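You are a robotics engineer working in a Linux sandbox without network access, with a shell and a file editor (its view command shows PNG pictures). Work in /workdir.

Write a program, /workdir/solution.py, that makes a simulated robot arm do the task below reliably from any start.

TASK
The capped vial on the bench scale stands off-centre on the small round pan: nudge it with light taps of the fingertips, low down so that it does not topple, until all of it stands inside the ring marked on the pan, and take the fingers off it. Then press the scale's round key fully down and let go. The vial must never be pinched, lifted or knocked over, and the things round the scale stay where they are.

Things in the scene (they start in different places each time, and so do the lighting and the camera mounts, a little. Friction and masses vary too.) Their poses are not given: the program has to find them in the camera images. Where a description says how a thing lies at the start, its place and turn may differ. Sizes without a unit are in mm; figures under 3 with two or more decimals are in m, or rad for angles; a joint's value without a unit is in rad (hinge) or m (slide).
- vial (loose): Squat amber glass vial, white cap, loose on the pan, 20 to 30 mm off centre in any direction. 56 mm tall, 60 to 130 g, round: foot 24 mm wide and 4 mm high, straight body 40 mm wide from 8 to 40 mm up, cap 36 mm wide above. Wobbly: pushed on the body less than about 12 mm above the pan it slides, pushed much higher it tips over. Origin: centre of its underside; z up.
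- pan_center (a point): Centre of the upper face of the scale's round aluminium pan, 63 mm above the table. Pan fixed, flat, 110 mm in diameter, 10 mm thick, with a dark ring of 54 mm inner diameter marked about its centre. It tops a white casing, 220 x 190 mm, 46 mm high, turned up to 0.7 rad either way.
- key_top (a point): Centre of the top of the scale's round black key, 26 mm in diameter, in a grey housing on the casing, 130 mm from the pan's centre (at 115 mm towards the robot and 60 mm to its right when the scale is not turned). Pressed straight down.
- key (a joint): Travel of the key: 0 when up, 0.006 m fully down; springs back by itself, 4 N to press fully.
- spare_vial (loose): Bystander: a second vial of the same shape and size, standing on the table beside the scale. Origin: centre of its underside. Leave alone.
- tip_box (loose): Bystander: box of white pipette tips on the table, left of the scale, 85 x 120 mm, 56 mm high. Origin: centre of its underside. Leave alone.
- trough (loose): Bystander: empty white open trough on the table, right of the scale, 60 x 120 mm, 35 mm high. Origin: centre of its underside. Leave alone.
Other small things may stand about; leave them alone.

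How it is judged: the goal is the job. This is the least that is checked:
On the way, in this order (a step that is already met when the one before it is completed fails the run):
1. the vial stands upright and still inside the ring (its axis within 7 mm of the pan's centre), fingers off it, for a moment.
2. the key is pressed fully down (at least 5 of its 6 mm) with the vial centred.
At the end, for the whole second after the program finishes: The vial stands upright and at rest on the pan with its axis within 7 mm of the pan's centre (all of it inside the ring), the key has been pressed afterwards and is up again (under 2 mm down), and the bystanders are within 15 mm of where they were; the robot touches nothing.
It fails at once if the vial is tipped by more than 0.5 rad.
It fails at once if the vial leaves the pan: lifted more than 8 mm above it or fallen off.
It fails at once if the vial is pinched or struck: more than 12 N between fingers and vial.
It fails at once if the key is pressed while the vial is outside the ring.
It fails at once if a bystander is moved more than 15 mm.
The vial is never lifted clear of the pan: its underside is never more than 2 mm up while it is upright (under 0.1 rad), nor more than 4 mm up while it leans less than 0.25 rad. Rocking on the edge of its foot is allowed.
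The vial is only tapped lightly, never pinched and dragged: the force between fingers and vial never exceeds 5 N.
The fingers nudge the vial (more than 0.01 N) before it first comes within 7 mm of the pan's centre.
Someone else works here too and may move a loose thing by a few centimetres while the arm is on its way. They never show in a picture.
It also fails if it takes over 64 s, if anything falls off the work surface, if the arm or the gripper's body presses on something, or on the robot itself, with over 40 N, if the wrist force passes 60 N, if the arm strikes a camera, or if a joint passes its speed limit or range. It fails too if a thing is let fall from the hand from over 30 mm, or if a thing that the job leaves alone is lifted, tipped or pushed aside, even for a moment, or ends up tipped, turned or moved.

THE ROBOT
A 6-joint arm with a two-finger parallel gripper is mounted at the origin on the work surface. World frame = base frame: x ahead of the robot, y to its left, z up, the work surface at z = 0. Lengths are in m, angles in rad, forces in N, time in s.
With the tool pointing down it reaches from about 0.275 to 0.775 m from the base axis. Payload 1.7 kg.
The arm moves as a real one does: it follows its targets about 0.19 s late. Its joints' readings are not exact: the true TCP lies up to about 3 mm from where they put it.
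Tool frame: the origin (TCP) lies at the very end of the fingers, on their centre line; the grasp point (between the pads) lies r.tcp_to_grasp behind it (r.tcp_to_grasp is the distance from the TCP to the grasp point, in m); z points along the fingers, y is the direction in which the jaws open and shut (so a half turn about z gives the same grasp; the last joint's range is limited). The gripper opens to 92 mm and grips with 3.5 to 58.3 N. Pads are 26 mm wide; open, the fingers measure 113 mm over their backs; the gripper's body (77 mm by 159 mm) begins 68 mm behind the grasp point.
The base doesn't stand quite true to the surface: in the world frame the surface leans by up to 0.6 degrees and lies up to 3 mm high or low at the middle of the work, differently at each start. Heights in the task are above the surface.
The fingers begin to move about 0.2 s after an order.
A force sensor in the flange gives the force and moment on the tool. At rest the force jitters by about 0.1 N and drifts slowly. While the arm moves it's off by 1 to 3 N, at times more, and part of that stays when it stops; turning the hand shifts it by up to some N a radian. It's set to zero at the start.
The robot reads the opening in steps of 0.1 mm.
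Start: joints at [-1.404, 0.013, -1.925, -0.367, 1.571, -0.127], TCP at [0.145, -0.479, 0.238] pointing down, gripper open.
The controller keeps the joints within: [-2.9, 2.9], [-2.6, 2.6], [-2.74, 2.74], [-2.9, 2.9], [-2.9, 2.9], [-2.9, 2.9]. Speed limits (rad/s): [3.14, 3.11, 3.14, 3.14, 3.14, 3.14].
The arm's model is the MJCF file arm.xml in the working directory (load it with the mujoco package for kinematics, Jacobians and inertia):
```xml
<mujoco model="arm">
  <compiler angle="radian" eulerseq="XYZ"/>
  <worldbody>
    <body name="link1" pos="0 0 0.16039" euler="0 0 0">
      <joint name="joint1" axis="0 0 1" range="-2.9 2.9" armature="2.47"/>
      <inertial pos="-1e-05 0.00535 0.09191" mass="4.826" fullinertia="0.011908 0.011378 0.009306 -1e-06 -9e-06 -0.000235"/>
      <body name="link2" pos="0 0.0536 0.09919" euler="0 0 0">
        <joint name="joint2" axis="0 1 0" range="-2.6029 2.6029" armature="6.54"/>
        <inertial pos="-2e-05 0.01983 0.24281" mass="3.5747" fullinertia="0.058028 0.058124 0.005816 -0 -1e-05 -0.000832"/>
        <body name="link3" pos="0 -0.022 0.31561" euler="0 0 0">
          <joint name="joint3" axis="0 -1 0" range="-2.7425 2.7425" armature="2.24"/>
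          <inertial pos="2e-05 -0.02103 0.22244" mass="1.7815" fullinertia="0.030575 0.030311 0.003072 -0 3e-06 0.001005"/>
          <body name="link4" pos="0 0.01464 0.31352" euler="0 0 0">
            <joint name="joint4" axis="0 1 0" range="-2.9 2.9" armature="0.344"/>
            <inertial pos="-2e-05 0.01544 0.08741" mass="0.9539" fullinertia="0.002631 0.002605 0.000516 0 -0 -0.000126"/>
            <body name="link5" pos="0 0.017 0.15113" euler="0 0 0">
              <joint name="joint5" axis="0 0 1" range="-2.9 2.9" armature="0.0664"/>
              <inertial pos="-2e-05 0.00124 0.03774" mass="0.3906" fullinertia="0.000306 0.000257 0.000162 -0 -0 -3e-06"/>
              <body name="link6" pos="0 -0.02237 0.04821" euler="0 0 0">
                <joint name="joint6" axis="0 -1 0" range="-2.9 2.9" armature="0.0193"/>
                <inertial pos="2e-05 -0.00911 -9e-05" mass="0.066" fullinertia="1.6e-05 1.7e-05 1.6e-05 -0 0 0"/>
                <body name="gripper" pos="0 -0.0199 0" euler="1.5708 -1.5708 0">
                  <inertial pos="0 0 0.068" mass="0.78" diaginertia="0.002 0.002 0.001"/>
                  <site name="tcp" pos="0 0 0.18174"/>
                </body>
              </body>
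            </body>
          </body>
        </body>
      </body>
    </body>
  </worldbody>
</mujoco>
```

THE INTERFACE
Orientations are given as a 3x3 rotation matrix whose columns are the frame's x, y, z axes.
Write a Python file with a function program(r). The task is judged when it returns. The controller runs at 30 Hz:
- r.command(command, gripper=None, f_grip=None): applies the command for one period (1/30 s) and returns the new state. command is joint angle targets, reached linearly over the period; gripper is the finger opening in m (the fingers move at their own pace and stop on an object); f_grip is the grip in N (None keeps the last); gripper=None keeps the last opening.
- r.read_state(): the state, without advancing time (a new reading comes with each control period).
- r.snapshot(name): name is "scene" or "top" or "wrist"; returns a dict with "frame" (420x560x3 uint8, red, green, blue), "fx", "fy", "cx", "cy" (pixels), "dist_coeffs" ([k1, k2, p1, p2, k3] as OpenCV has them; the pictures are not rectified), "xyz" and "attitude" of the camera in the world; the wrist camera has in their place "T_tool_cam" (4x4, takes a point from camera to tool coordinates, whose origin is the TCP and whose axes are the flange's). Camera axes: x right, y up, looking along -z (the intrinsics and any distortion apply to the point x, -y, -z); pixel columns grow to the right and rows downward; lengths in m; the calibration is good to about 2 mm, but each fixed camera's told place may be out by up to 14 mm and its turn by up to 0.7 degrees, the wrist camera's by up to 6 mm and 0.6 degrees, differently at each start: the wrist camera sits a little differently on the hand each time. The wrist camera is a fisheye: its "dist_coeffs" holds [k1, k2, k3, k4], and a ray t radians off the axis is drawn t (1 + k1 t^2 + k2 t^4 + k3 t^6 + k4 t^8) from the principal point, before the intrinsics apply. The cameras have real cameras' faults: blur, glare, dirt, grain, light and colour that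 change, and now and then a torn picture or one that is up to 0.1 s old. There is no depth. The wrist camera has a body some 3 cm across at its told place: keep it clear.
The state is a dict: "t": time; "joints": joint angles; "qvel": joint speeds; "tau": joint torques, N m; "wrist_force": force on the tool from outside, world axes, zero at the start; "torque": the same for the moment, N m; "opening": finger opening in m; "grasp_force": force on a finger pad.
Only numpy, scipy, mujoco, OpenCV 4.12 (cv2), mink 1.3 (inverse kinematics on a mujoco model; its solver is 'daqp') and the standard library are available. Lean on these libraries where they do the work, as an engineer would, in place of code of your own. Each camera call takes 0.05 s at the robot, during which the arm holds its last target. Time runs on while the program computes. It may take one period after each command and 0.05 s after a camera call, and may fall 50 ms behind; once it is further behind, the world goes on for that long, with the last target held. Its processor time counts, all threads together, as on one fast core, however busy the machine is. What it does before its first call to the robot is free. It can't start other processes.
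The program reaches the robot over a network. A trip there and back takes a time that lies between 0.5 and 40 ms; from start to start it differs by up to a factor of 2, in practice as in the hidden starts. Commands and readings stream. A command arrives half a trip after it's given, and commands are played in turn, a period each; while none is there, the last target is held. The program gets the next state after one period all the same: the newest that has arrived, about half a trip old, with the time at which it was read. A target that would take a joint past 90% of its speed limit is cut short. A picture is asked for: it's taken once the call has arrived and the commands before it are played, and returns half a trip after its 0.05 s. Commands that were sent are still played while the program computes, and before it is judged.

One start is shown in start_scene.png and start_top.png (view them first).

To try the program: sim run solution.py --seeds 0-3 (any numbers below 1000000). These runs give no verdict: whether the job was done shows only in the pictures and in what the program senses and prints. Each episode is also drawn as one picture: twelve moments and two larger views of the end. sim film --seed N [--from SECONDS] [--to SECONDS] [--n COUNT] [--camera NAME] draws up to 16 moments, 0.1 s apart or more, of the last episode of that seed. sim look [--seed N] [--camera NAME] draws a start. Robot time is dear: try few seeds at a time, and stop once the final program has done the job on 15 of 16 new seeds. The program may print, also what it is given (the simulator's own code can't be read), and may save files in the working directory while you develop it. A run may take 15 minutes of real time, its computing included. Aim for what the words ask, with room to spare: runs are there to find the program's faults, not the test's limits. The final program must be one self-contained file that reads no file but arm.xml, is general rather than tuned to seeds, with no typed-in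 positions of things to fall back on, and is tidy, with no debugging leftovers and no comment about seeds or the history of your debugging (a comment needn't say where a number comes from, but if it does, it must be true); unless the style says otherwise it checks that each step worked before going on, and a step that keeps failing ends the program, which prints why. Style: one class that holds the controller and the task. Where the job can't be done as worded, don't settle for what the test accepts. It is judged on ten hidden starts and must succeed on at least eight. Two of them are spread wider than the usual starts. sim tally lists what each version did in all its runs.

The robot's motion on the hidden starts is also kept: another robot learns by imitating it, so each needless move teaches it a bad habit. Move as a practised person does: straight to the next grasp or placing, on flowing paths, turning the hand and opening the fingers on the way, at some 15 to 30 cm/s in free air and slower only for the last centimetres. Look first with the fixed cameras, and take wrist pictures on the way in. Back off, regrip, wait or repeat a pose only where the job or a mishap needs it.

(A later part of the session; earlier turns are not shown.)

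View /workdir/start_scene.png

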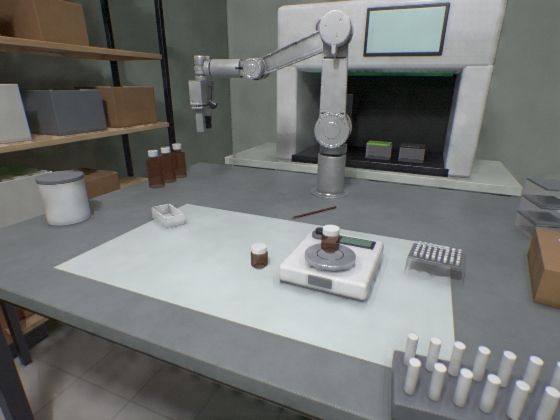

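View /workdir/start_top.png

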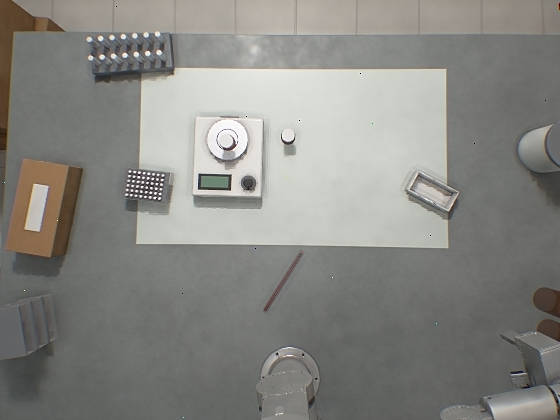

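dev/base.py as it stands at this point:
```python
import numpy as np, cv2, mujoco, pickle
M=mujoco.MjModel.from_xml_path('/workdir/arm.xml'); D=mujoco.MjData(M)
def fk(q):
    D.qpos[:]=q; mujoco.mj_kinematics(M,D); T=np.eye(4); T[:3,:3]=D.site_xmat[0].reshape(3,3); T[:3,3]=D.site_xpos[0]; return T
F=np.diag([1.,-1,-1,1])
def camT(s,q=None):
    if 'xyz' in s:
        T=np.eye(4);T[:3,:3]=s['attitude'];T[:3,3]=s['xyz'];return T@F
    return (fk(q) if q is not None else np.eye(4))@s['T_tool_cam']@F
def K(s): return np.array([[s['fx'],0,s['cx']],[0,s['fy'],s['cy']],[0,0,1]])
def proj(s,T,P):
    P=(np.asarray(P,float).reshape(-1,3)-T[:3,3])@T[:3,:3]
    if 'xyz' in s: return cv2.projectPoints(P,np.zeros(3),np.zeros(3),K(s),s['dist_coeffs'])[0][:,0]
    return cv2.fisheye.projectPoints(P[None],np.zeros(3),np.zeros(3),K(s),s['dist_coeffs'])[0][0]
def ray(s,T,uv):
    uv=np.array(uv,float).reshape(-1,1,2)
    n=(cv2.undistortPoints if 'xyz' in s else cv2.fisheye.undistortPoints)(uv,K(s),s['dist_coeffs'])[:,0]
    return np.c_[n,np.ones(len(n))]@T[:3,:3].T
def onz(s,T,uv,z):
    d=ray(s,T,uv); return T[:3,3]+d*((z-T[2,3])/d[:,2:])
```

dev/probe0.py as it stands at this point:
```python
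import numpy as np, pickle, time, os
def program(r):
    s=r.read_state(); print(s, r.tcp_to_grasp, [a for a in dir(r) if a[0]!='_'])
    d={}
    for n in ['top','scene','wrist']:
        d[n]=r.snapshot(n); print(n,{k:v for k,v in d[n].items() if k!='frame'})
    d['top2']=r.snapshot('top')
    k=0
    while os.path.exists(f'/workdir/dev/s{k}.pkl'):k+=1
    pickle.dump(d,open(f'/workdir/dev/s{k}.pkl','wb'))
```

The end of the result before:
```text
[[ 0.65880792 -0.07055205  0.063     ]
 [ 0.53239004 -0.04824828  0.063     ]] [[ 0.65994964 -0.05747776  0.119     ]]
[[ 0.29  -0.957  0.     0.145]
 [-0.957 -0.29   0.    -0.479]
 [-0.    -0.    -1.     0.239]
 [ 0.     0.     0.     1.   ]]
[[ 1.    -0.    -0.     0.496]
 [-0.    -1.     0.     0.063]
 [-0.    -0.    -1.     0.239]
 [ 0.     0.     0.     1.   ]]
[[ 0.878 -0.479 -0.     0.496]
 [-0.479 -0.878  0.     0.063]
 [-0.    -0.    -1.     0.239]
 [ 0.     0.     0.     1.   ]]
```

```bash
cd /workdir; cat > dev/probe1.py <<'E'
import numpy as np, pickle, mujoco
M=mujoco.MjModel.from_xml_path('arm.xml'); D=mujoco.MjData(M)
def fk(q):
    D.qpos[:]=q; mujoco.mj_kinematics(M,D); mujoco.mj_comPos(M,D); return D.site_xpos[0].copy(),D.site_xmat[0].reshape(3,3).copy()
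def ik(q,p,yaw):
    c,s=np.cos(yaw),np.sin(yaw);R=np.array([[c,s,0],[s,-c,0],[0,0,-1]]);q=q.copy()
    for i in range(4):
        a,B=fk(q);J=np.zeros((6,6));mujoco.mj_jacSite(M,D,J[:3],J[3:],0)
        q+=np.linalg.solve(J,np.r_[p-a,.5*np.cross(B.T,R.T).sum(0)])
    return q
def program(r):
    q=r.read_state()['joints'];p,R=fk(q);cur=np.r_[p,np.arctan2(R[1,0],R[0,0])];out=[];log=[]
    def go(x,T,g=None,snap=True):
        nonlocal q,cur
        x=np.array(x);n=int(T*30)
        for i in range(1,n+1+15):
            u=min(i/n,1);u=u**3*(10-15*u+6*u*u);y=cur+(x-cur)*u;q=ik(q,y[:3],y[3]);s=r.command(q,gripper=g);log.append((y,s))
        cur=x
        if snap: out.append((r.snapshot('wrist'),r.read_state()))
    h=-np.pi/2
    go([.64,-.03,.25,h],3,.05)
    go([.66,-.03,.15,h],1,.092)
    go([.66,-.03,.15,h],1,.016)
    go([.66,.01,.10,h],1,.016)
    go([.66,.01,.075,h],1,.016)
    out.append((r.snapshot('scene'),r.read_state()))
    go([.66,.01,.075,h],.5,.0)
    go([.66,.01,.15,h],.7,.0,False)
    go([.53,-.048,.12,h],1,.0)
    go([.53,-.048,.12,0],1.2,.0)
    go([.62,-.07,.15,0],1,.016)
    go([.74,.1,.15,.26],1.5,.016)
    out.append((r.snapshot('scene'),r.read_state()))
    go([.74,.1,.15,1.83],1.5,.016)
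    out.append((r.snapshot('scene'),r.read_state()))
    pickle.dump((out,log),open('/workdir/dev/p1.pkl','wb'))
E
sim run dev/probe1.py --seeds 0; cd dev; python -c "
from base import *
o,l=pickle.load(open('p1.pkl','rb'))
f=[a['frame'] for a,b in o];print(len(f))
f=f[:12]
cv2.imwrite('m.png',np.vstack([np.hstack(f[i:i+3]) for i in (0,3,6,9)])[...,::-1])"
```

View /workdir/dev/m.png

```text
seed 0: ran (22.61 s)
  peaks (forces smoothed over 0.04 s; joint_speed as a share of its limit): {'wrist_N': 1.12, 'joint_speed': 0.73}
seed 0 drawn, picture: /workdir/pics/film_2_0.png
1 run
14
```

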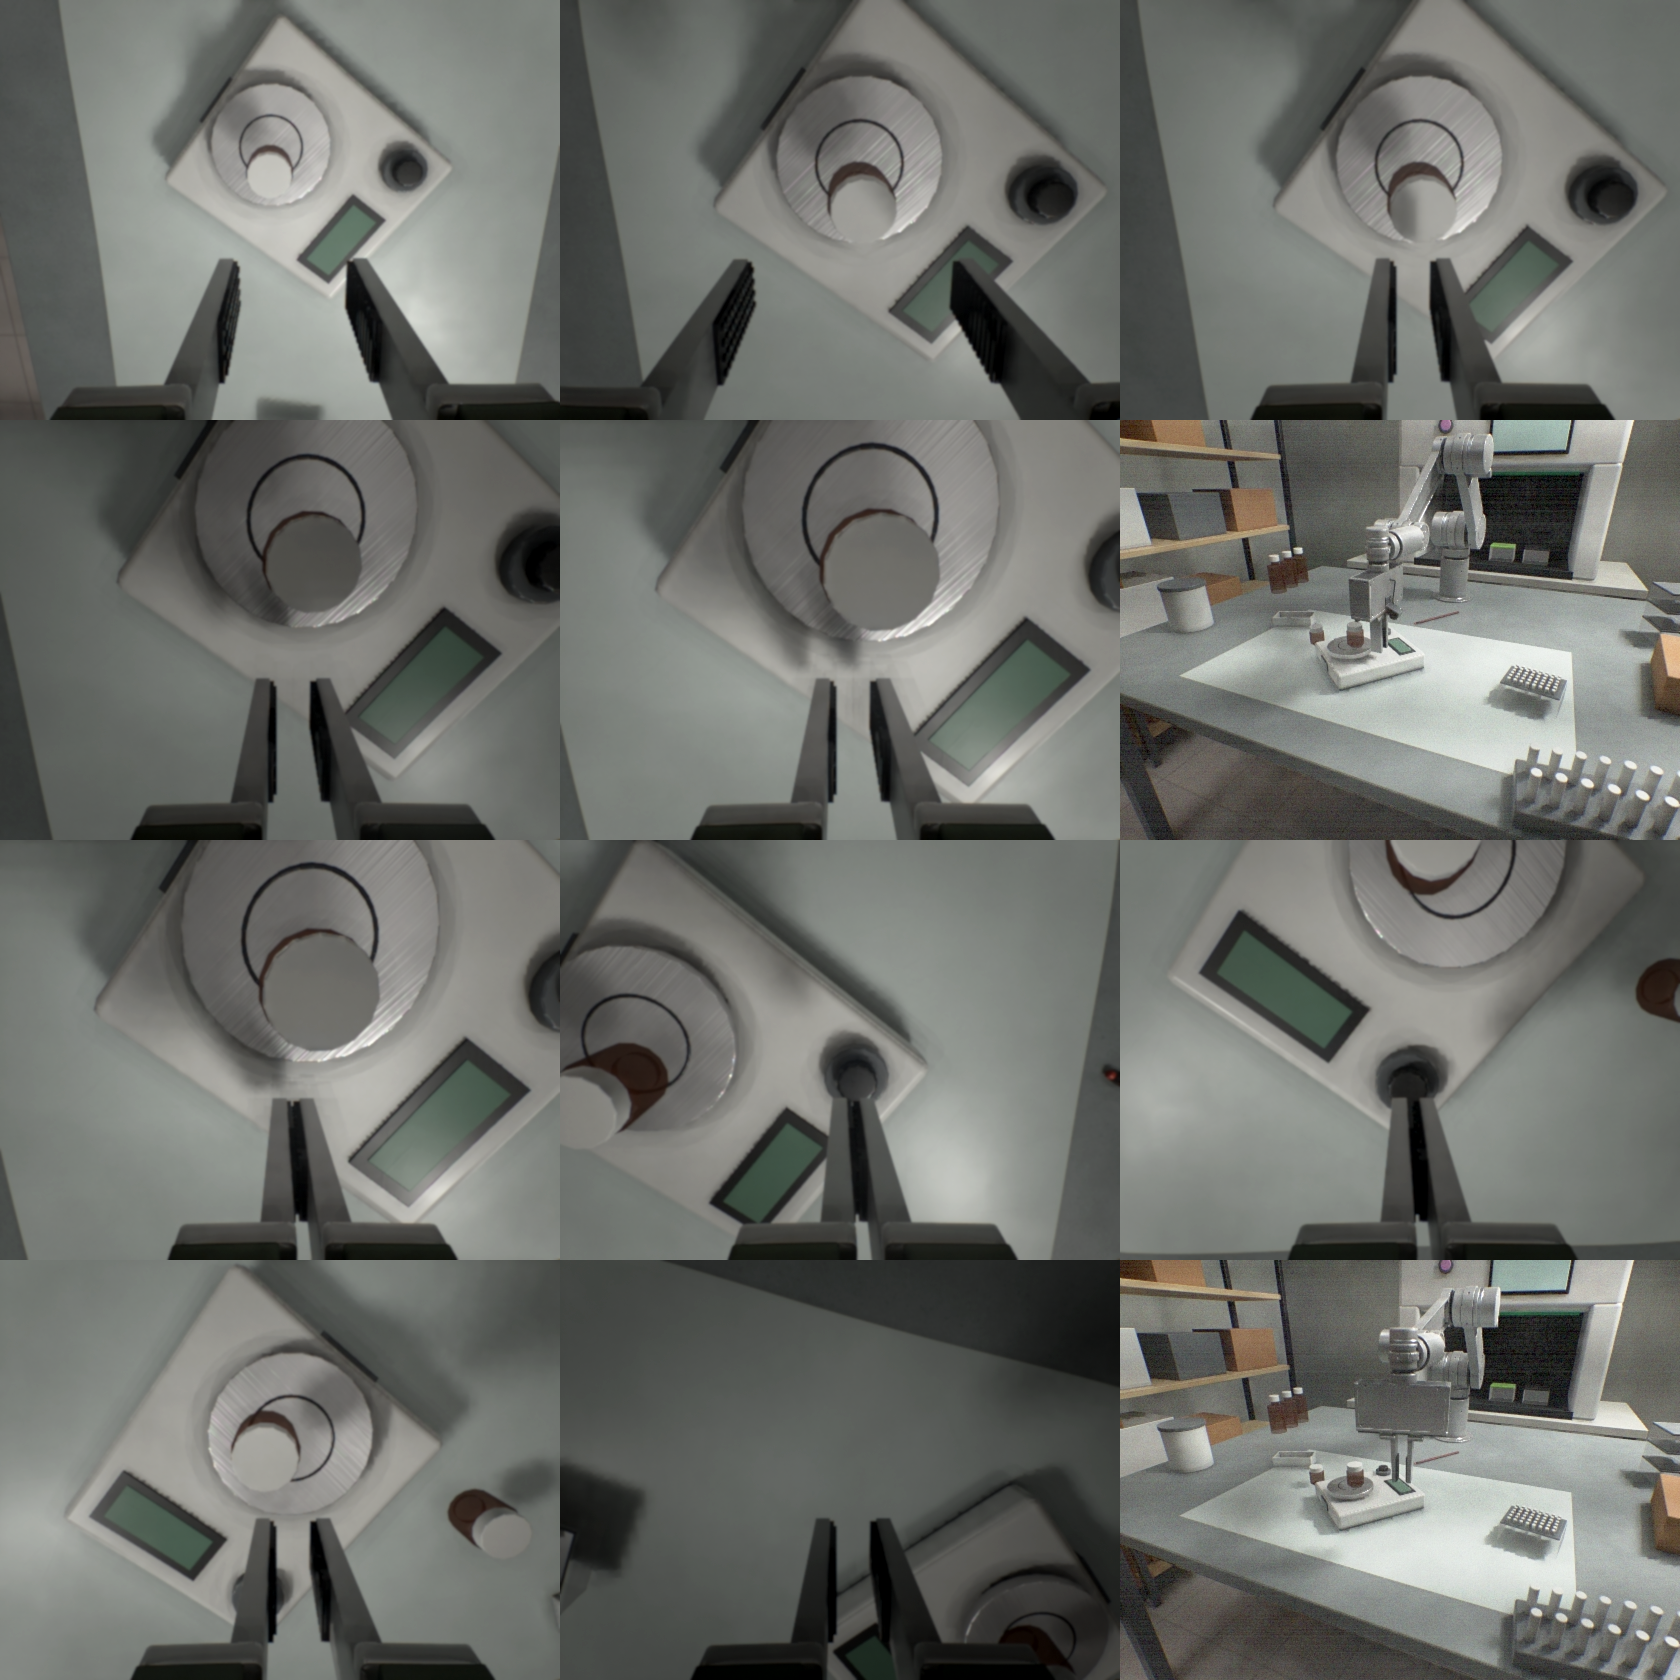

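```bash
cd /workdir/dev; python -c "
from base import *
o,l=pickle.load(open('p1.pkl','rb'))
g=lambda a:(255*(a/255.)**.55).astype('uint8')
z=lambda a,k:cv2.resize(a,None,fx=k,fy=k,interpolation=cv2.INTER_CUBIC)
a=z(g(o[1][0]['frame'][240:420,80:480]),4)
b=np.hstack([z(g(o[4][0]['frame'][240:420,195:395]),4),z(o[13][0]['frame'][110:230,220:353],6)])
b=np.pad(b,((0,0),(0,2),(0,0)))
cv2.imwrite('m.png',np.vstack([a,b])[...,::-1])
for a,s in o: print(s['opening'],fk(s['joints'])[:3,3].round(4),s['wrist_force'].round(2))"
```

View /workdir/dev/m.png

View /workdir/pics/film_2_0.png

```text
0.05005 [ 0.6399 -0.0301  0.2501] [ 1.49 -0.8  -0.02]
0.09190999999999999 [ 0.6601 -0.03    0.1503] [ 1.48 -0.75 -0.05]
0.015989999999999997 [ 0.66 -0.03  0.15] [ 1.9  -1.01  0.05]
0.015989999999999997 [0.6601 0.0099 0.1003] [ 2.05 -1.05  0.45]
0.015989999999999997 [0.6601 0.01   0.0753] [ 1.99 -0.88  0.19]
0.015989999999999997 [0.6601 0.01   0.0753] [ 2.1  -0.6   0.12]
0.00052 [0.6599 0.01   0.0748] [ 2.01 -0.83  0.44]
0.00052 [ 0.5302 -0.0478  0.1199] [ 2.06 -0.62 -0.08]
0.00052 [ 0.53  -0.048  0.12 ] [-8.66 -4.09 -0.14]
0.015989999999999997 [ 0.6199 -0.0701  0.1501] [-9.25 -4.12  0.09]
0.015989999999999997 [0.74   0.0998 0.1502] [-9.08 -6.47 -0.2 ]
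0.015989999999999997 [0.74   0.0999 0.15  ] [-8.92 -5.91 -0.43]
0.015989999999999997 [0.7399 0.1    0.1499] [ -3.51 -15.26   0.  ]
0.015989999999999997 [0.7399 0.1    0.1499] [ -3.67 -15.05  -0.07]
```

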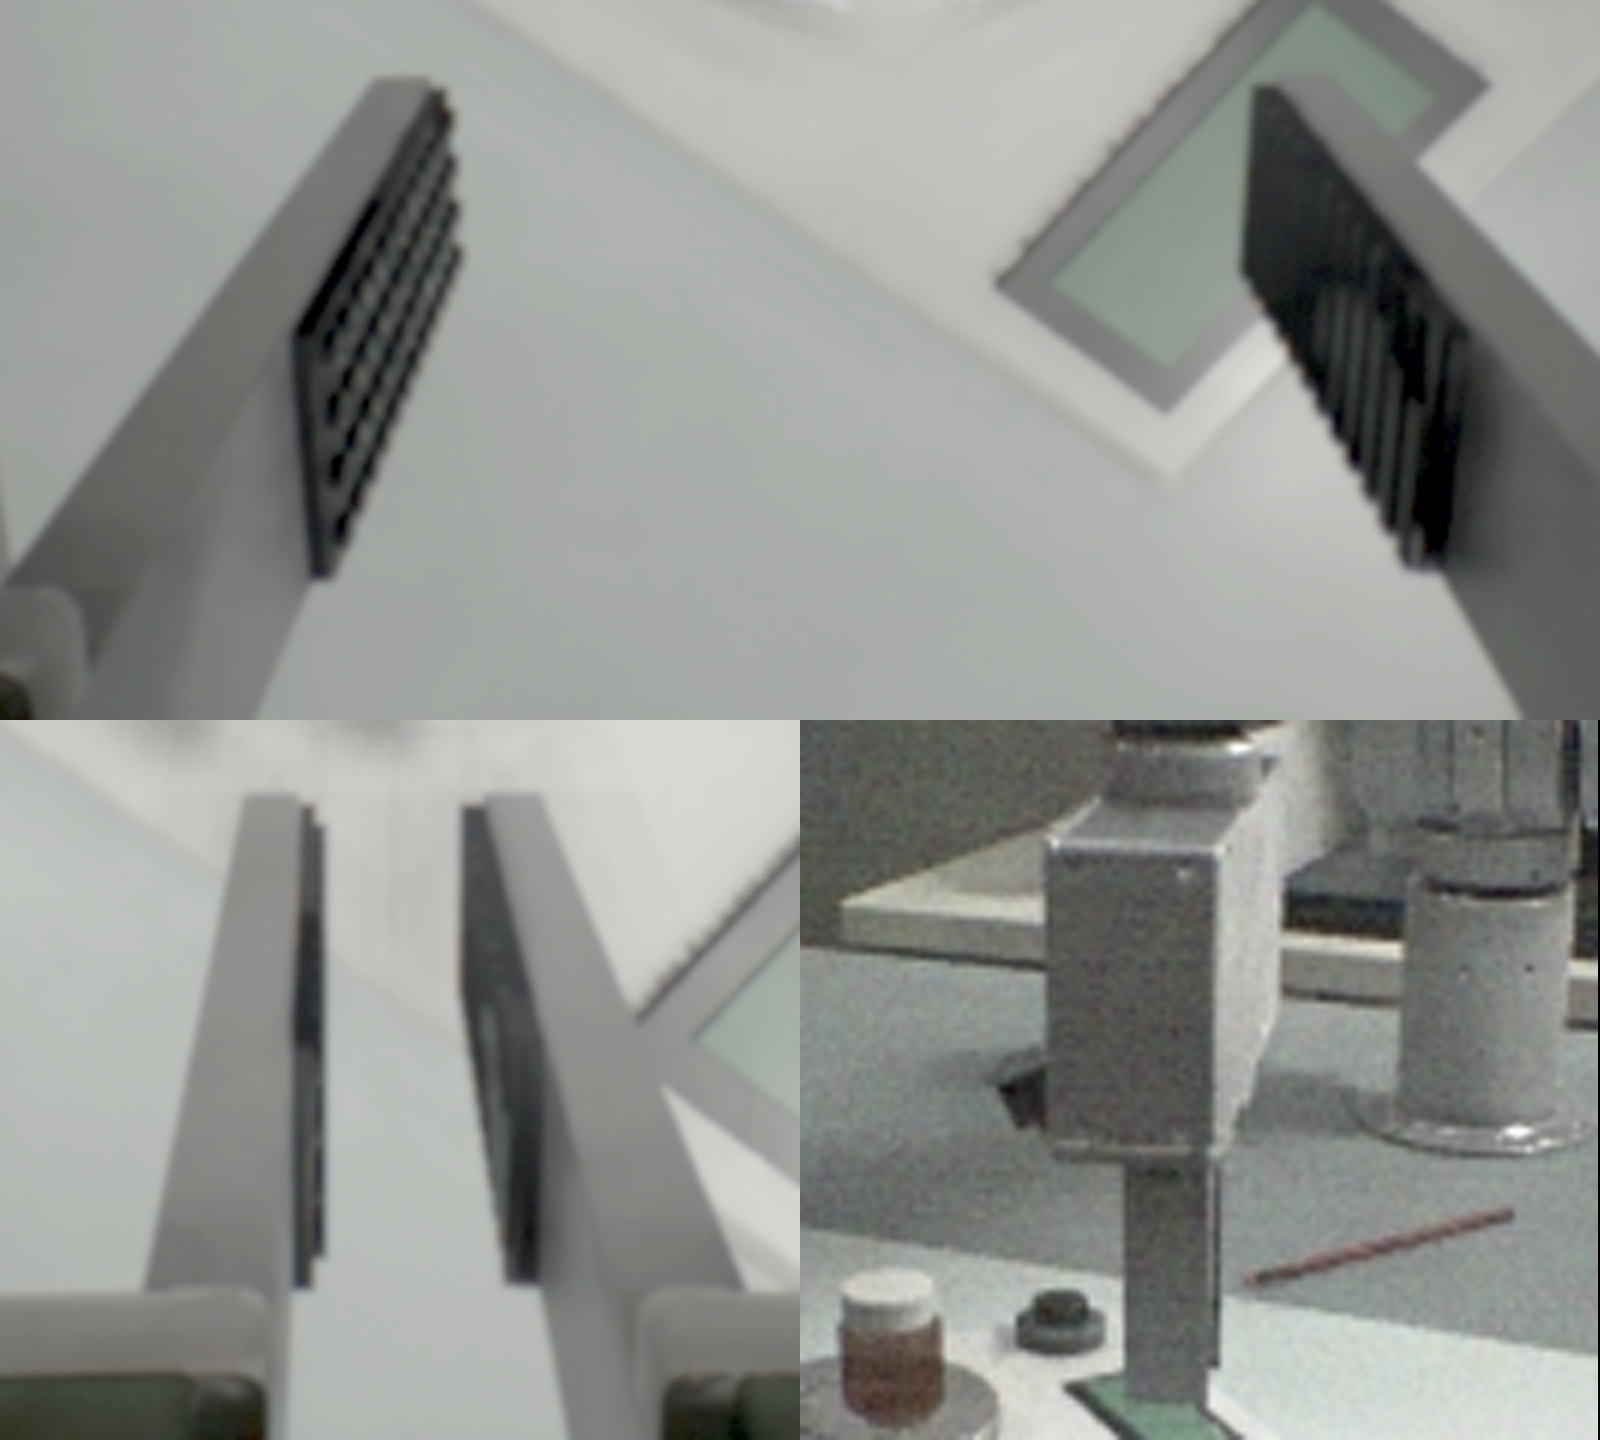

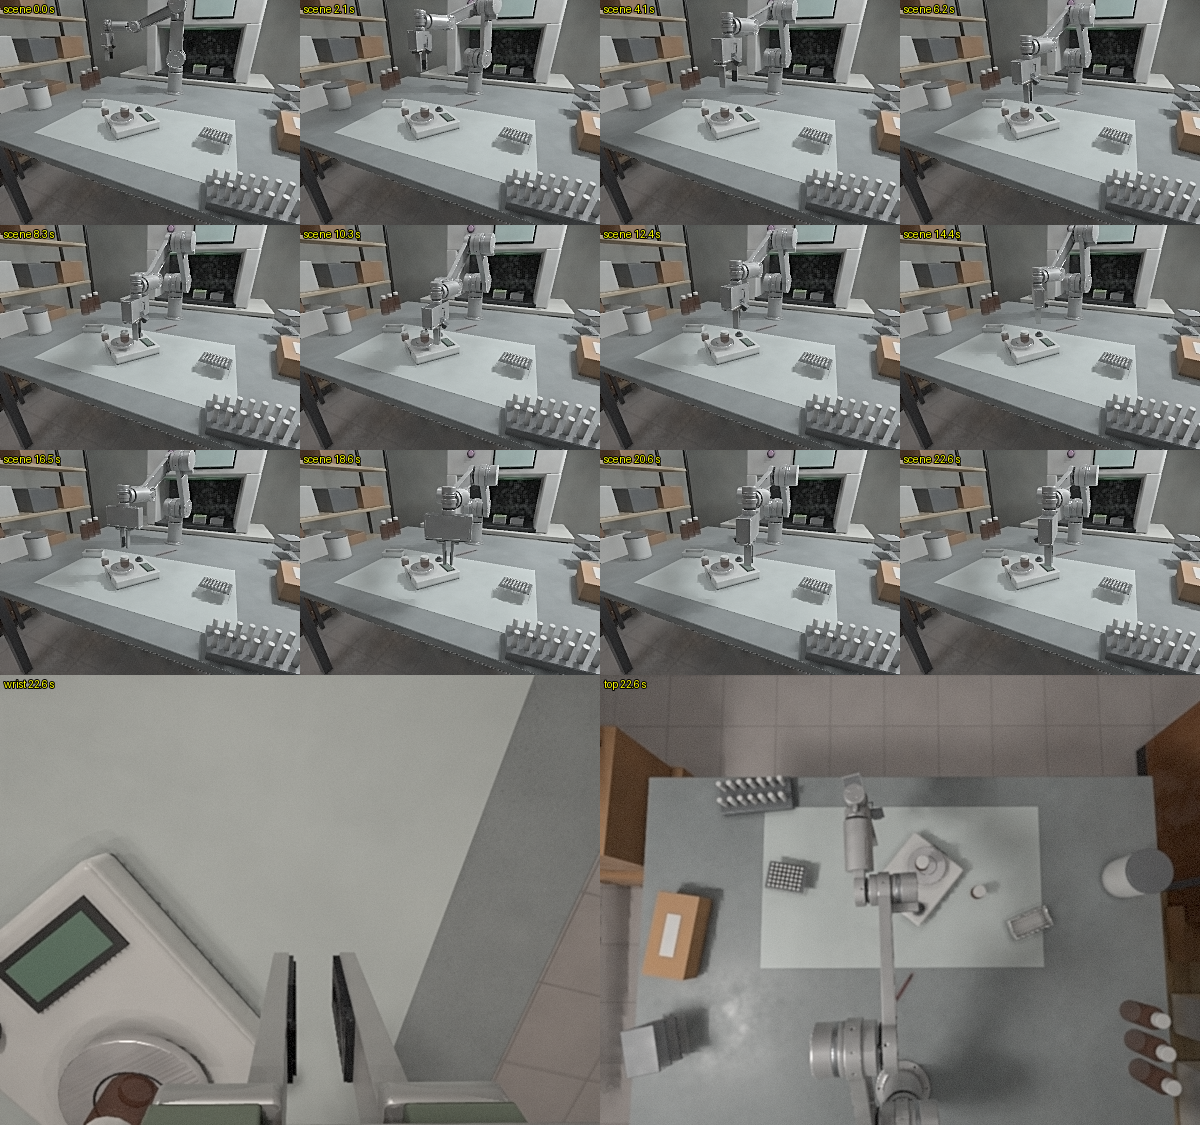

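```bash
cd /workdir/dev; cat > meas.py <<'E'
from base import *
from scipy.optimize import least_squares
from scipy.ndimage import map_coordinates as mc
from scipy.spatial.transform import Rotation as Ro
o,l=pickle.load(open('p1.pkl','rb'))
print([ (round(s['t'],2),round(s['opening'],4)) for y,s in l[150:195:3]])
# finger edges
obs=[]
for i in (0,1,2,4,6):
    s,st=o[i]; g=s['frame'].astype(float).mean(2); op=st['opening']; T=camT(s)
    for sg in(-1,1):
        p0=proj(s,T,[[.013,sg*(op/2+.006),0]])[0]
        # outer edge rows
        for v in range(266,345,6):
            row=g[v]; d=np.gradient(row)*sg
            zs=np.linspace(0,-.06,100); uv=proj(s,T,np.c_[np.full(100,.013),sg*(op/2+.009)+0*zs,zs]); u=np.interp(v,uv[:,1],uv[:,0])
            a=int(u)-12; k=a+np.argmax(d[a:a+28]); uu=k+.5*(d[k-1]-d[k+1])/(d[k-1]-2*d[k]+d[k+1])
            if d[k]>8: obs.append((i,sg,0,uu,v))
        e=[x for x in obs if x[0]==i and x[1]==sg and x[4]==266]
        if e:
            u=int(e[0][3]-sg*10); d=-np.gradient(g[:,u]); k=250+np.argmax(d[250:268]); obs.append((i,sg,1,u,k+.5*(d[k-1]-d[k+1])/(d[k-1]-2*d[k]+d[k+1]))); print(i,op,e[0],obs[-1])
def res(p,W):
    out=[]
    for i,sg,t,u,v in obs:
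        s,st=o[i];T=camT(s);T[:3,3]+=p[:3]/1e3;T[:3,:3]=Ro.from_rotvec(p[5:8]/1e3).as_matrix()@T[:3,:3]
        d=ray(s,T,[[u,v]])[0];P=(T[:3,3]+d*(W/1e3-T[0,3])/d[0])*1e3
        out.append(P[2]*2 if t else sg*P[1]-(st['opening']*500+p[3]-p[4]*P[2]))
    return np.r_[out,p[5:8]/50]
for W in (13,14):
    r=least_squares(res,[0,0,0,8,0,0,0,0],args=(W,),loss='soft_l1',f_scale=.1);print(W,r.x.round(3),np.median(abs(r.fun)))
E
python meas.py
```

```bash
cd /workdir; sim run dev/probe0.py --seeds 1-10 | grep -E "xyz|seed"|cut -c1-220; cd dev;python -c "
from base import *
d=[pickle.load(open(f's{k}.pkl','rb')) for k in range(11)]
for x in d: print(x['wrist']['T_tool_cam'][:3,3].round(4),x['wrist']['fx'])
f=[cv2.resize(x['wrist']['frame'],(373,280)) for x in d[1:]]+[x['scene']['frame'][100:380,100:473] for x in d[1:]]
cv2.imwrite('m.png',np.vstack([np.hstack(f[i:i+5]) for i in (0,5,10,15)])[...,::-1])"
```

View /workdir/dev/m.png

```text
[(5.15, 0.0919), (5.25, 0.0919), (5.35, 0.0909), (5.45, 0.0714), (5.55, 0.0456), (5.65, 0.0218), (5.75, 0.0168), (5.85, 0.0161), (5.95, 0.016), (6.05, 0.016), (6.15, 0.016), (6.25, 0.016), (6.35, 0.016), (6.45, 0.016), (6.55, 0.016)]
0 0.05005 (0, -1, 0, np.float64(215.71333333333334), 266) (0, -1, 1, 225, np.float64(258.17105263157896))
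0 0.05005 (0, 1, 0, np.float64(371.46923076923076), 266) (0, 1, 1, 361, np.float64(257.751968503937))
1 0.09190999999999999 (1, -1, 0, np.float64(168.11111111111111), 266) (1, -1, 1, 178, np.float64(258.7923076923077))
1 0.09190999999999999 (1, 1, 0, np.float64(403.7142857142857), 266) (1, 1, 1, 393, np.float64(260.71276595744683))
2 0.015989999999999997 (2, -1, 0, np.float64(253.875), 266) (2, -1, 1, 263, np.float64(257.85714285714283))
2 0.015989999999999997 (2, 1, 0, np.float64(332.8333333333333), 266) (2, 1, 1, 322, np.float64(257.8222222222222))
4 0.015989999999999997 (4, -1, 0, np.float64(253.9), 266) (4, -1, 1, 263, np.float64(257.8529411764706))
4 0.015989999999999997 (4, 1, 0, np.float64(332.8272727272727), 266) (4, 1, 1, 322, np.float64(257.77868852459017))
6 0.00052 (6, -1, 0, np.float64(271.2307692307692), 266) (6, -1, 1, 281, np.float64(257.7456140350877))
6 0.00052 (6, 1, 0, np.float64(300.0853658536585), 266) (6, 1, 1, 290, np.float64(260.40909090909093))
13 [ 0.581 -2.685 -0.205  9.401  0.019 -0.639 11.303  4.649] 0.08675907615548795
14 [ 1.581 -2.685 -0.204  9.401  0.02  -0.639 11.303  4.649] 0.08675730824556283
```

```text
seed 1: ran (1.57 s)
    top {'fx': 430.84999999999997, 'fy': 430.84999999999997, 'cx': 278.71250000000003, 'cy': 175.375, 'dist_coeffs': array([ 0.16, -0.22,  0.  ,  0.  ,  0.  ]), 'xyz': array([0.43575738, 0.02549803, 1.22381   ]), 'attitu
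    scene {'fx': 343.11375, 'fy': 342.67625, 'cx': 284.51375, 'cy': 216.36875, 'dist_coeffs': array([-0.04974,  0.06047,  0.00043,  0.00074, -0.02034]), 'xyz': array([1.28916925, 0.30189665, 0.37699631]), 'attitude': arr
seed 2: ran (1.57 s)
    top {'fx': 430.84999999999997, 'fy': 430.84999999999997, 'cx': 278.71250000000003, 'cy': 175.375, 'dist_coeffs': array([ 0.16, -0.22,  0.  ,  0.  ,  0.  ]), 'xyz': array([0.44172652, 0.02888394, 1.23811097]), 'attitu
    scene {'fx': 343.11375, 'fy': 342.67625, 'cx': 284.51375, 'cy': 216.36875, 'dist_coeffs': array([-0.04974,  0.06047,  0.00043,  0.00074, -0.02034]), 'xyz': array([1.29479318, 0.3341943 , 0.40772497]), 'attitude': arr
seed 3: ran (1.6 s)
    top {'fx': 430.84999999999997, 'fy': 430.84999999999997, 'cx': 278.71250000000003, 'cy': 175.375, 'dist_coeffs': array([ 0.16, -0.22,  0.  ,  0.  ,  0.  ]), 'xyz': array([0.44480595, 0.01842295, 1.23249319]), 'attitu
    scene {'fx': 343.11375, 'fy': 342.67625, 'cx': 284.51375, 'cy': 216.36875, 'dist_coeffs': array([-0.04974,  0.06047,  0.00043,  0.00074, -0.02034]), 'xyz': array([1.29386612, 0.32081147, 0.41354734]), 'attitude': arr
seed 4: ran (1.57 s)
    top {'fx': 430.84999999999997, 'fy': 430.84999999999997, 'cx': 278.71250000000003, 'cy': 175.375, 'dist_coeffs': array([ 0.16, -0.22,  0.  ,  0.  ,  0.  ]), 'xyz': array([0.43699615, 0.01349559, 1.2242219 ]), 'attitu
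    scene {'fx': 343.11375, 'fy': 342.67625, 'cx': 284.51375, 'cy': 216.36875, 'dist_coeffs': array([-0.04974,  0.06047,  0.00043,  0.00074, -0.02034]), 'xyz': array([1.29618597, 0.3452894 , 0.41253496]), 'attitude': arr
seed 5: ran (1.55 s)
    top {'fx': 430.84999999999997, 'fy': 430.84999999999997, 'cx': 278.71250000000003, 'cy': 175.375, 'dist_coeffs': array([ 0.16, -0.22,  0.  ,  0.  ,  0.  ]), 'xyz': array([0.44176999, 0.02305324, 1.21081344]), 'attitu
    scene {'fx': 343.11375, 'fy': 342.67625, 'cx': 284.51375, 'cy': 216.36875, 'dist_coeffs': array([-0.04974,  0.06047,  0.00043,  0.00074, -0.02034]), 'xyz': array([1.28969757, 0.31161208, 0.4134656 ]), 'attitude': arr
seed 6: ran (1.57 s)
    top {'fx': 430.84999999999997, 'fy': 430.84999999999997, 'cx': 278.71250000000003, 'cy': 175.375, 'dist_coeffs': array([ 0.16, -0.22,  0.  ,  0.  ,  0.  ]), 'xyz': array([0.47358826, 0.007382  , 1.22258838]), 'attitu
    scene {'fx': 343.11375, 'fy': 342.67625, 'cx': 284.51375, 'cy': 216.36875, 'dist_coeffs': array([-0.04974,  0.06047,  0.00043,  0.00074, -0.02034]), 'xyz': array([1.28618108, 0.32150179, 0.41744817]), 'attitude': arr
seed 7: ran (1.56 s)
    top {'fx': 430.84999999999997, 'fy': 430.84999999999997, 'cx': 278.71250000000003, 'cy': 175.375, 'dist_coeffs': array([ 0.16, -0.22,  0.  ,  0.  ,  0.  ]), 'xyz': array([0.417047  , 0.00193261, 1.20852268]), 'attitu
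    scene {'fx': 343.11375, 'fy': 342.67625, 'cx': 284.51375, 'cy': 216.36875, 'dist_coeffs': array([-0.04974,  0.06047,  0.00043,  0.00074, -0.02034]), 'xyz': array([1.26772225, 0.31101575, 0.39214958]), 'attitude': arr
seed 8: ran (1.58 s)
    top {'fx': 430.84999999999997, 'fy': 430.84999999999997, 'cx': 278.71250000000003, 'cy': 175.375, 'dist_coeffs': array([ 0.16, -0.22,  0.  ,  0.  ,  0.  ]), 'xyz': array([0.46518507, 0.02787394, 1.22609671]), 'attitu
    scene {'fx': 343.11375, 'fy': 342.67625, 'cx': 284.51375, 'cy': 216.36875, 'dist_coeffs': array([-0.04974,  0.06047,  0.00043,  0.00074, -0.02034]), 'xyz': array([1.31727976, 0.32665039, 0.38059938]), 'attitude': arr
seed 9: ran (1.56 s)
    top {'fx': 430.84999999999997, 'fy': 430.84999999999997, 'cx': 278.71250000000003, 'cy': 175.375, 'dist_coeffs': array([ 0.16, -0.22,  0.  ,  0.  ,  0.  ]), 'xyz': array([0.45437343, 0.03070059, 1.23082875]), 'attitu
    scene {'fx': 343.11375, 'fy': 342.67625, 'cx': 284.51375, 'cy': 216.36875, 'dist_coeffs': array([-0.04974,  0.06047,  0.00043,  0.00074, -0.02034]), 'xyz': array([1.28465365, 0.33579904, 0.38998888]), 'attitude': arr
seed 10: ran (1.57 s)
    top {'fx': 430.84999999999997, 'fy': 430.84999999999997, 'cx': 278.71250000000003, 'cy': 175.375, 'dist_coeffs': array([ 0.16, -0.22,  0.  ,  0.  ,  0.  ]), 'xyz': array([0.47654306, 0.00523139, 1.23508547]), 'attitu
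    scene {'fx': 343.11375, 'fy': 342.67625, 'cx': 284.51375, 'cy': 216.36875, 'dist_coeffs': array([-0.04974,  0.06047,  0.00043,  0.00074, -0.02034]), 'xyz': array([1.28555175, 0.3337089 , 0.40778916]), 'attitude': arr
[ 0.0818 -0.0032 -0.1603] 370.475
[ 0.0818 -0.0032 -0.1603] 370.475
[ 0.0818 -0.0032 -0.1603] 370.475
[ 0.0818 -0.0032 -0.1603] 370.475
[ 0.0818 -0.0032 -0.1603] 370.475
[ 0.0818 -0.0032 -0.1603] 370.475
[ 0.0818 -0.0032 -0.1603] 370.475
[ 0.0818 -0.0032 -0.1603] 370.475
[ 0.0818 -0.0032 -0.1603] 370.475
[ 0.0818 -0.0032 -0.1603] 370.475
[ 0.0818 -0.0032 -0.1603] 370.475
```

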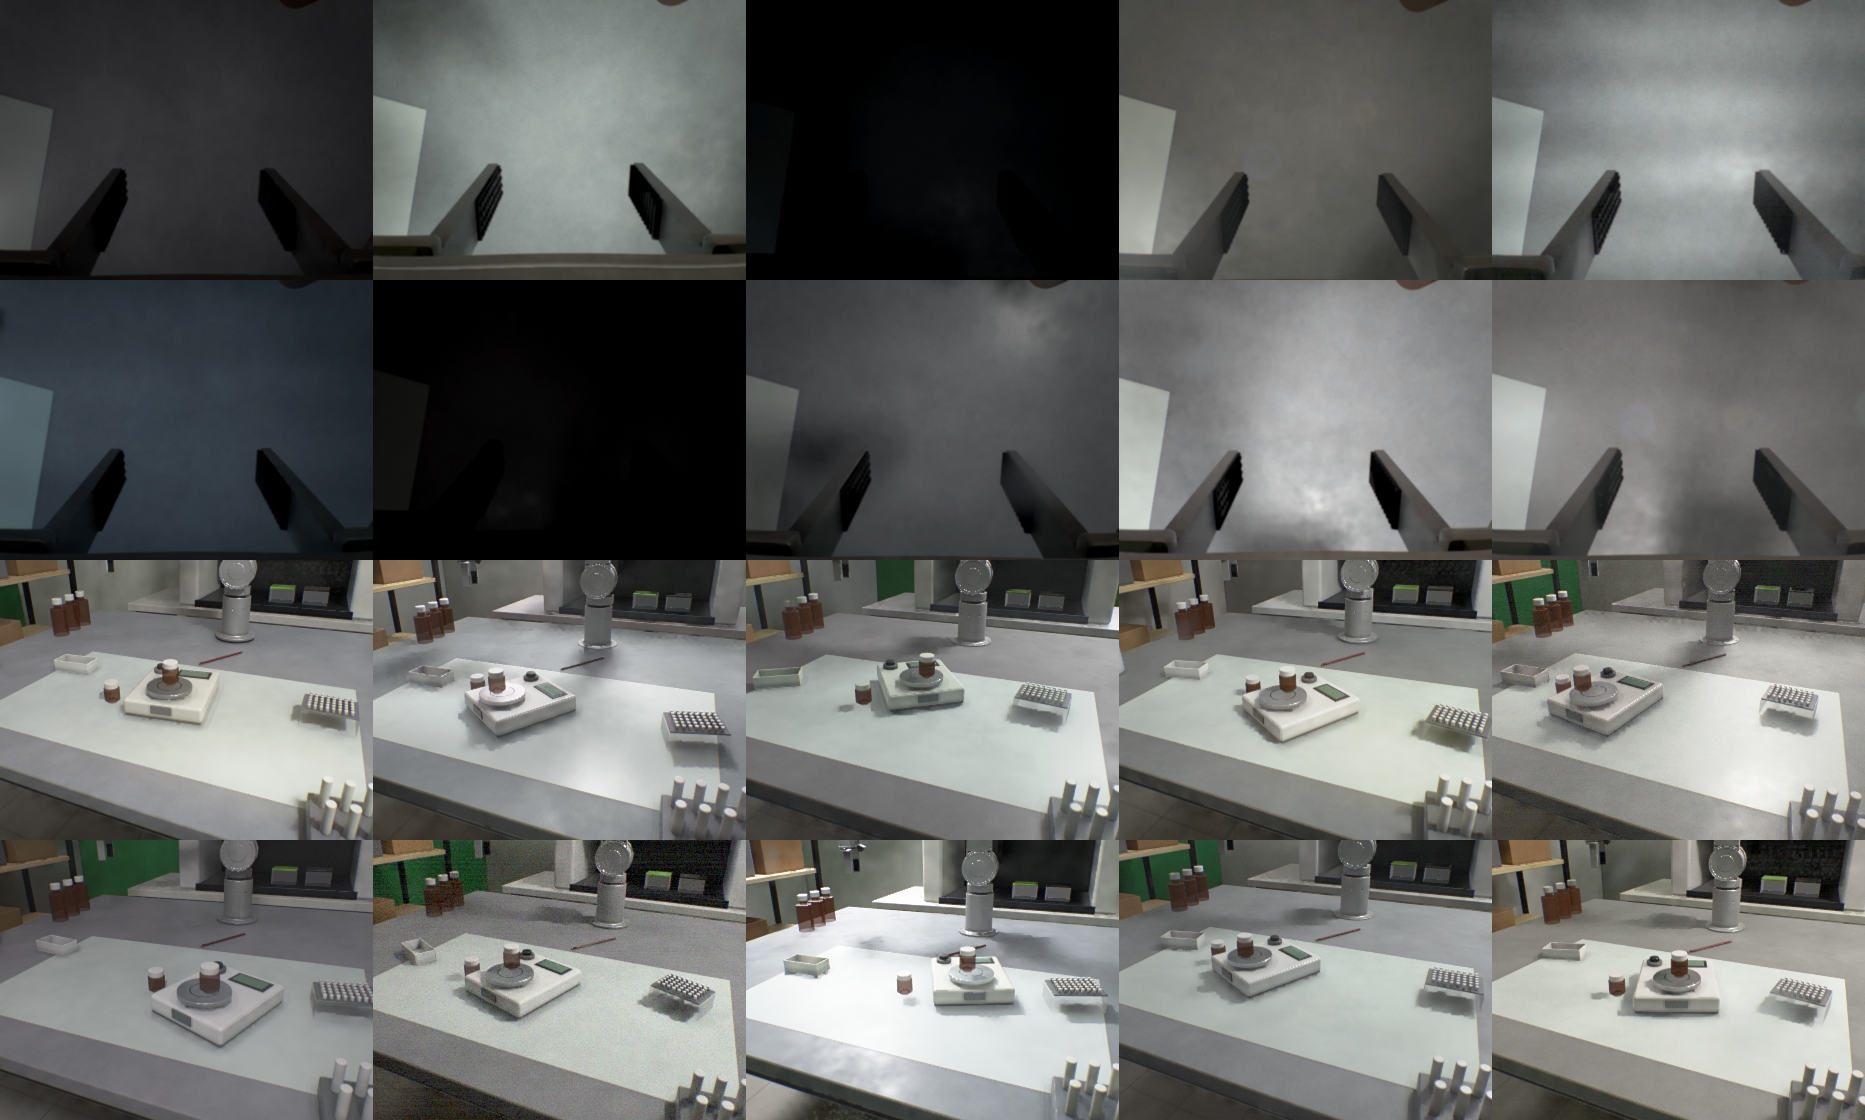

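```bash
cd /workdir/dev; cat > meas2.py <<'E'
from base import *
from scipy.optimize import least_squares
from scipy.ndimage import map_coordinates as mc
from scipy.spatial.transform import Rotation as Ro
o,l=pickle.load(open('p1.pkl','rb'))
def pose(i):
    s,st=o[i];T=camT(s);T[:3,3]+=np.array([.58,-2.68,-.2])/1e3;T[:3,:3]=Ro.from_rotvec(np.array([-.64,11.3,4.65])/1e3).as_matrix()@T[:3,:3]
    return fk(st['joints'])@T
def samp(i,P):
    uv=proj(o[i][0],pose(i),P);return mc(o[i][0]['frame'].astype(float).mean(2),uv.T[::-1],order=3),uv
c0=onz(o[1][0],pose(1),[[300,162]],.063)[0];print(c0)
obs={}
for i in (0,1,2,3,4,6,7,8,9):
    a=np.linspace(0,6.28,90);rr=np.arange(.022,.034,.0001)
    P=c0+np.stack([np.outer(np.cos(a),rr),np.outer(np.sin(a),rr),np.zeros((90,len(rr)))],-1)
    g,uv=samp(i,P);g=g.reshape(90,-1);uv=uv.reshape(90,-1,2)
    g=cv2.blur(g,(11,1));k=g.argmin(1);ok=(k>22)&(k<len(rr)-23);j=np.arange(90)
    ok&=np.minimum(g[j,np.clip(k-22,0,119)],g[j,np.clip(k+22,0,119)])>1.5*g[j,k]
    obs[i]=uv[j,k][ok]
def res(p,I): return np.concatenate([np.linalg.norm(onz(o[i][0],pose(i),obs[i],p[2])[:,:2]-p[:2],axis=1)-p[3] for i in I])*1e3
r=least_squares(res,[*c0,.028],args=([0,1,2,3,4,6],),loss='cauchy',f_scale=.1);print(r.x,np.median(abs(r.fun)));c=r.x[:3]
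for i in obs:
    r=least_squares(lambda p:res([*p,.028],[i]),c0,loss='cauchy',f_scale=.1);print(i,len(obs[i]),r.x.round(4))
ims=[]
for i,z in((1,0),(9,-.017),(1,-.017)):
    yaw=-.675;u=np.arange(-.15,.07,.0004);v=np.arange(-.11,.11,.0004);U,V=np.meshgrid(u,v)
    P=c+np.stack([U*np.cos(yaw)-V*np.sin(yaw),U*np.sin(yaw)+V*np.cos(yaw),z+0*U],-1)
    uv=proj(o[i][0],pose(i),P).reshape(*U.shape,2).astype('f4');im=cv2.remap(o[i][0]['frame'],uv,None,cv2.INTER_CUBIC)
    im=(255*(im/255.)**.6).astype('uint8');im[::25,::5]=(255,0,0);im[275]=(0,0,255);im[:,375]=(0,0,255);im[::5,::25]=(255,0,0)
    if z==0: cv2.circle(im,(375,275),138,(0,255,0))
    ims.append(im)
cv2.imwrite('m.png',np.hstack(ims)[...,::-1])
E
python meas2.py
```

View /workdir/dev/m.png

```text
[ 0.65236397 -0.07449343  0.063     ]
[ 0.65322982 -0.07317036  0.06617772  0.02846639] 0.1219745027410575
0 58 [ 0.654  -0.0741  0.0723]
1 62 [ 0.6536 -0.0739  0.0705]
2 62 [ 0.6536 -0.0739  0.0707]
3 63 [ 0.6534 -0.073   0.0699]
4 62 [ 0.6533 -0.073   0.0696]
6 62 [ 0.6532 -0.073   0.0696]
7 57 [ 0.6515 -0.0736  0.0711]
8 38 [ 0.653  -0.0709  0.0694]
9 56 [ 0.6542 -0.0712  0.0699]
```

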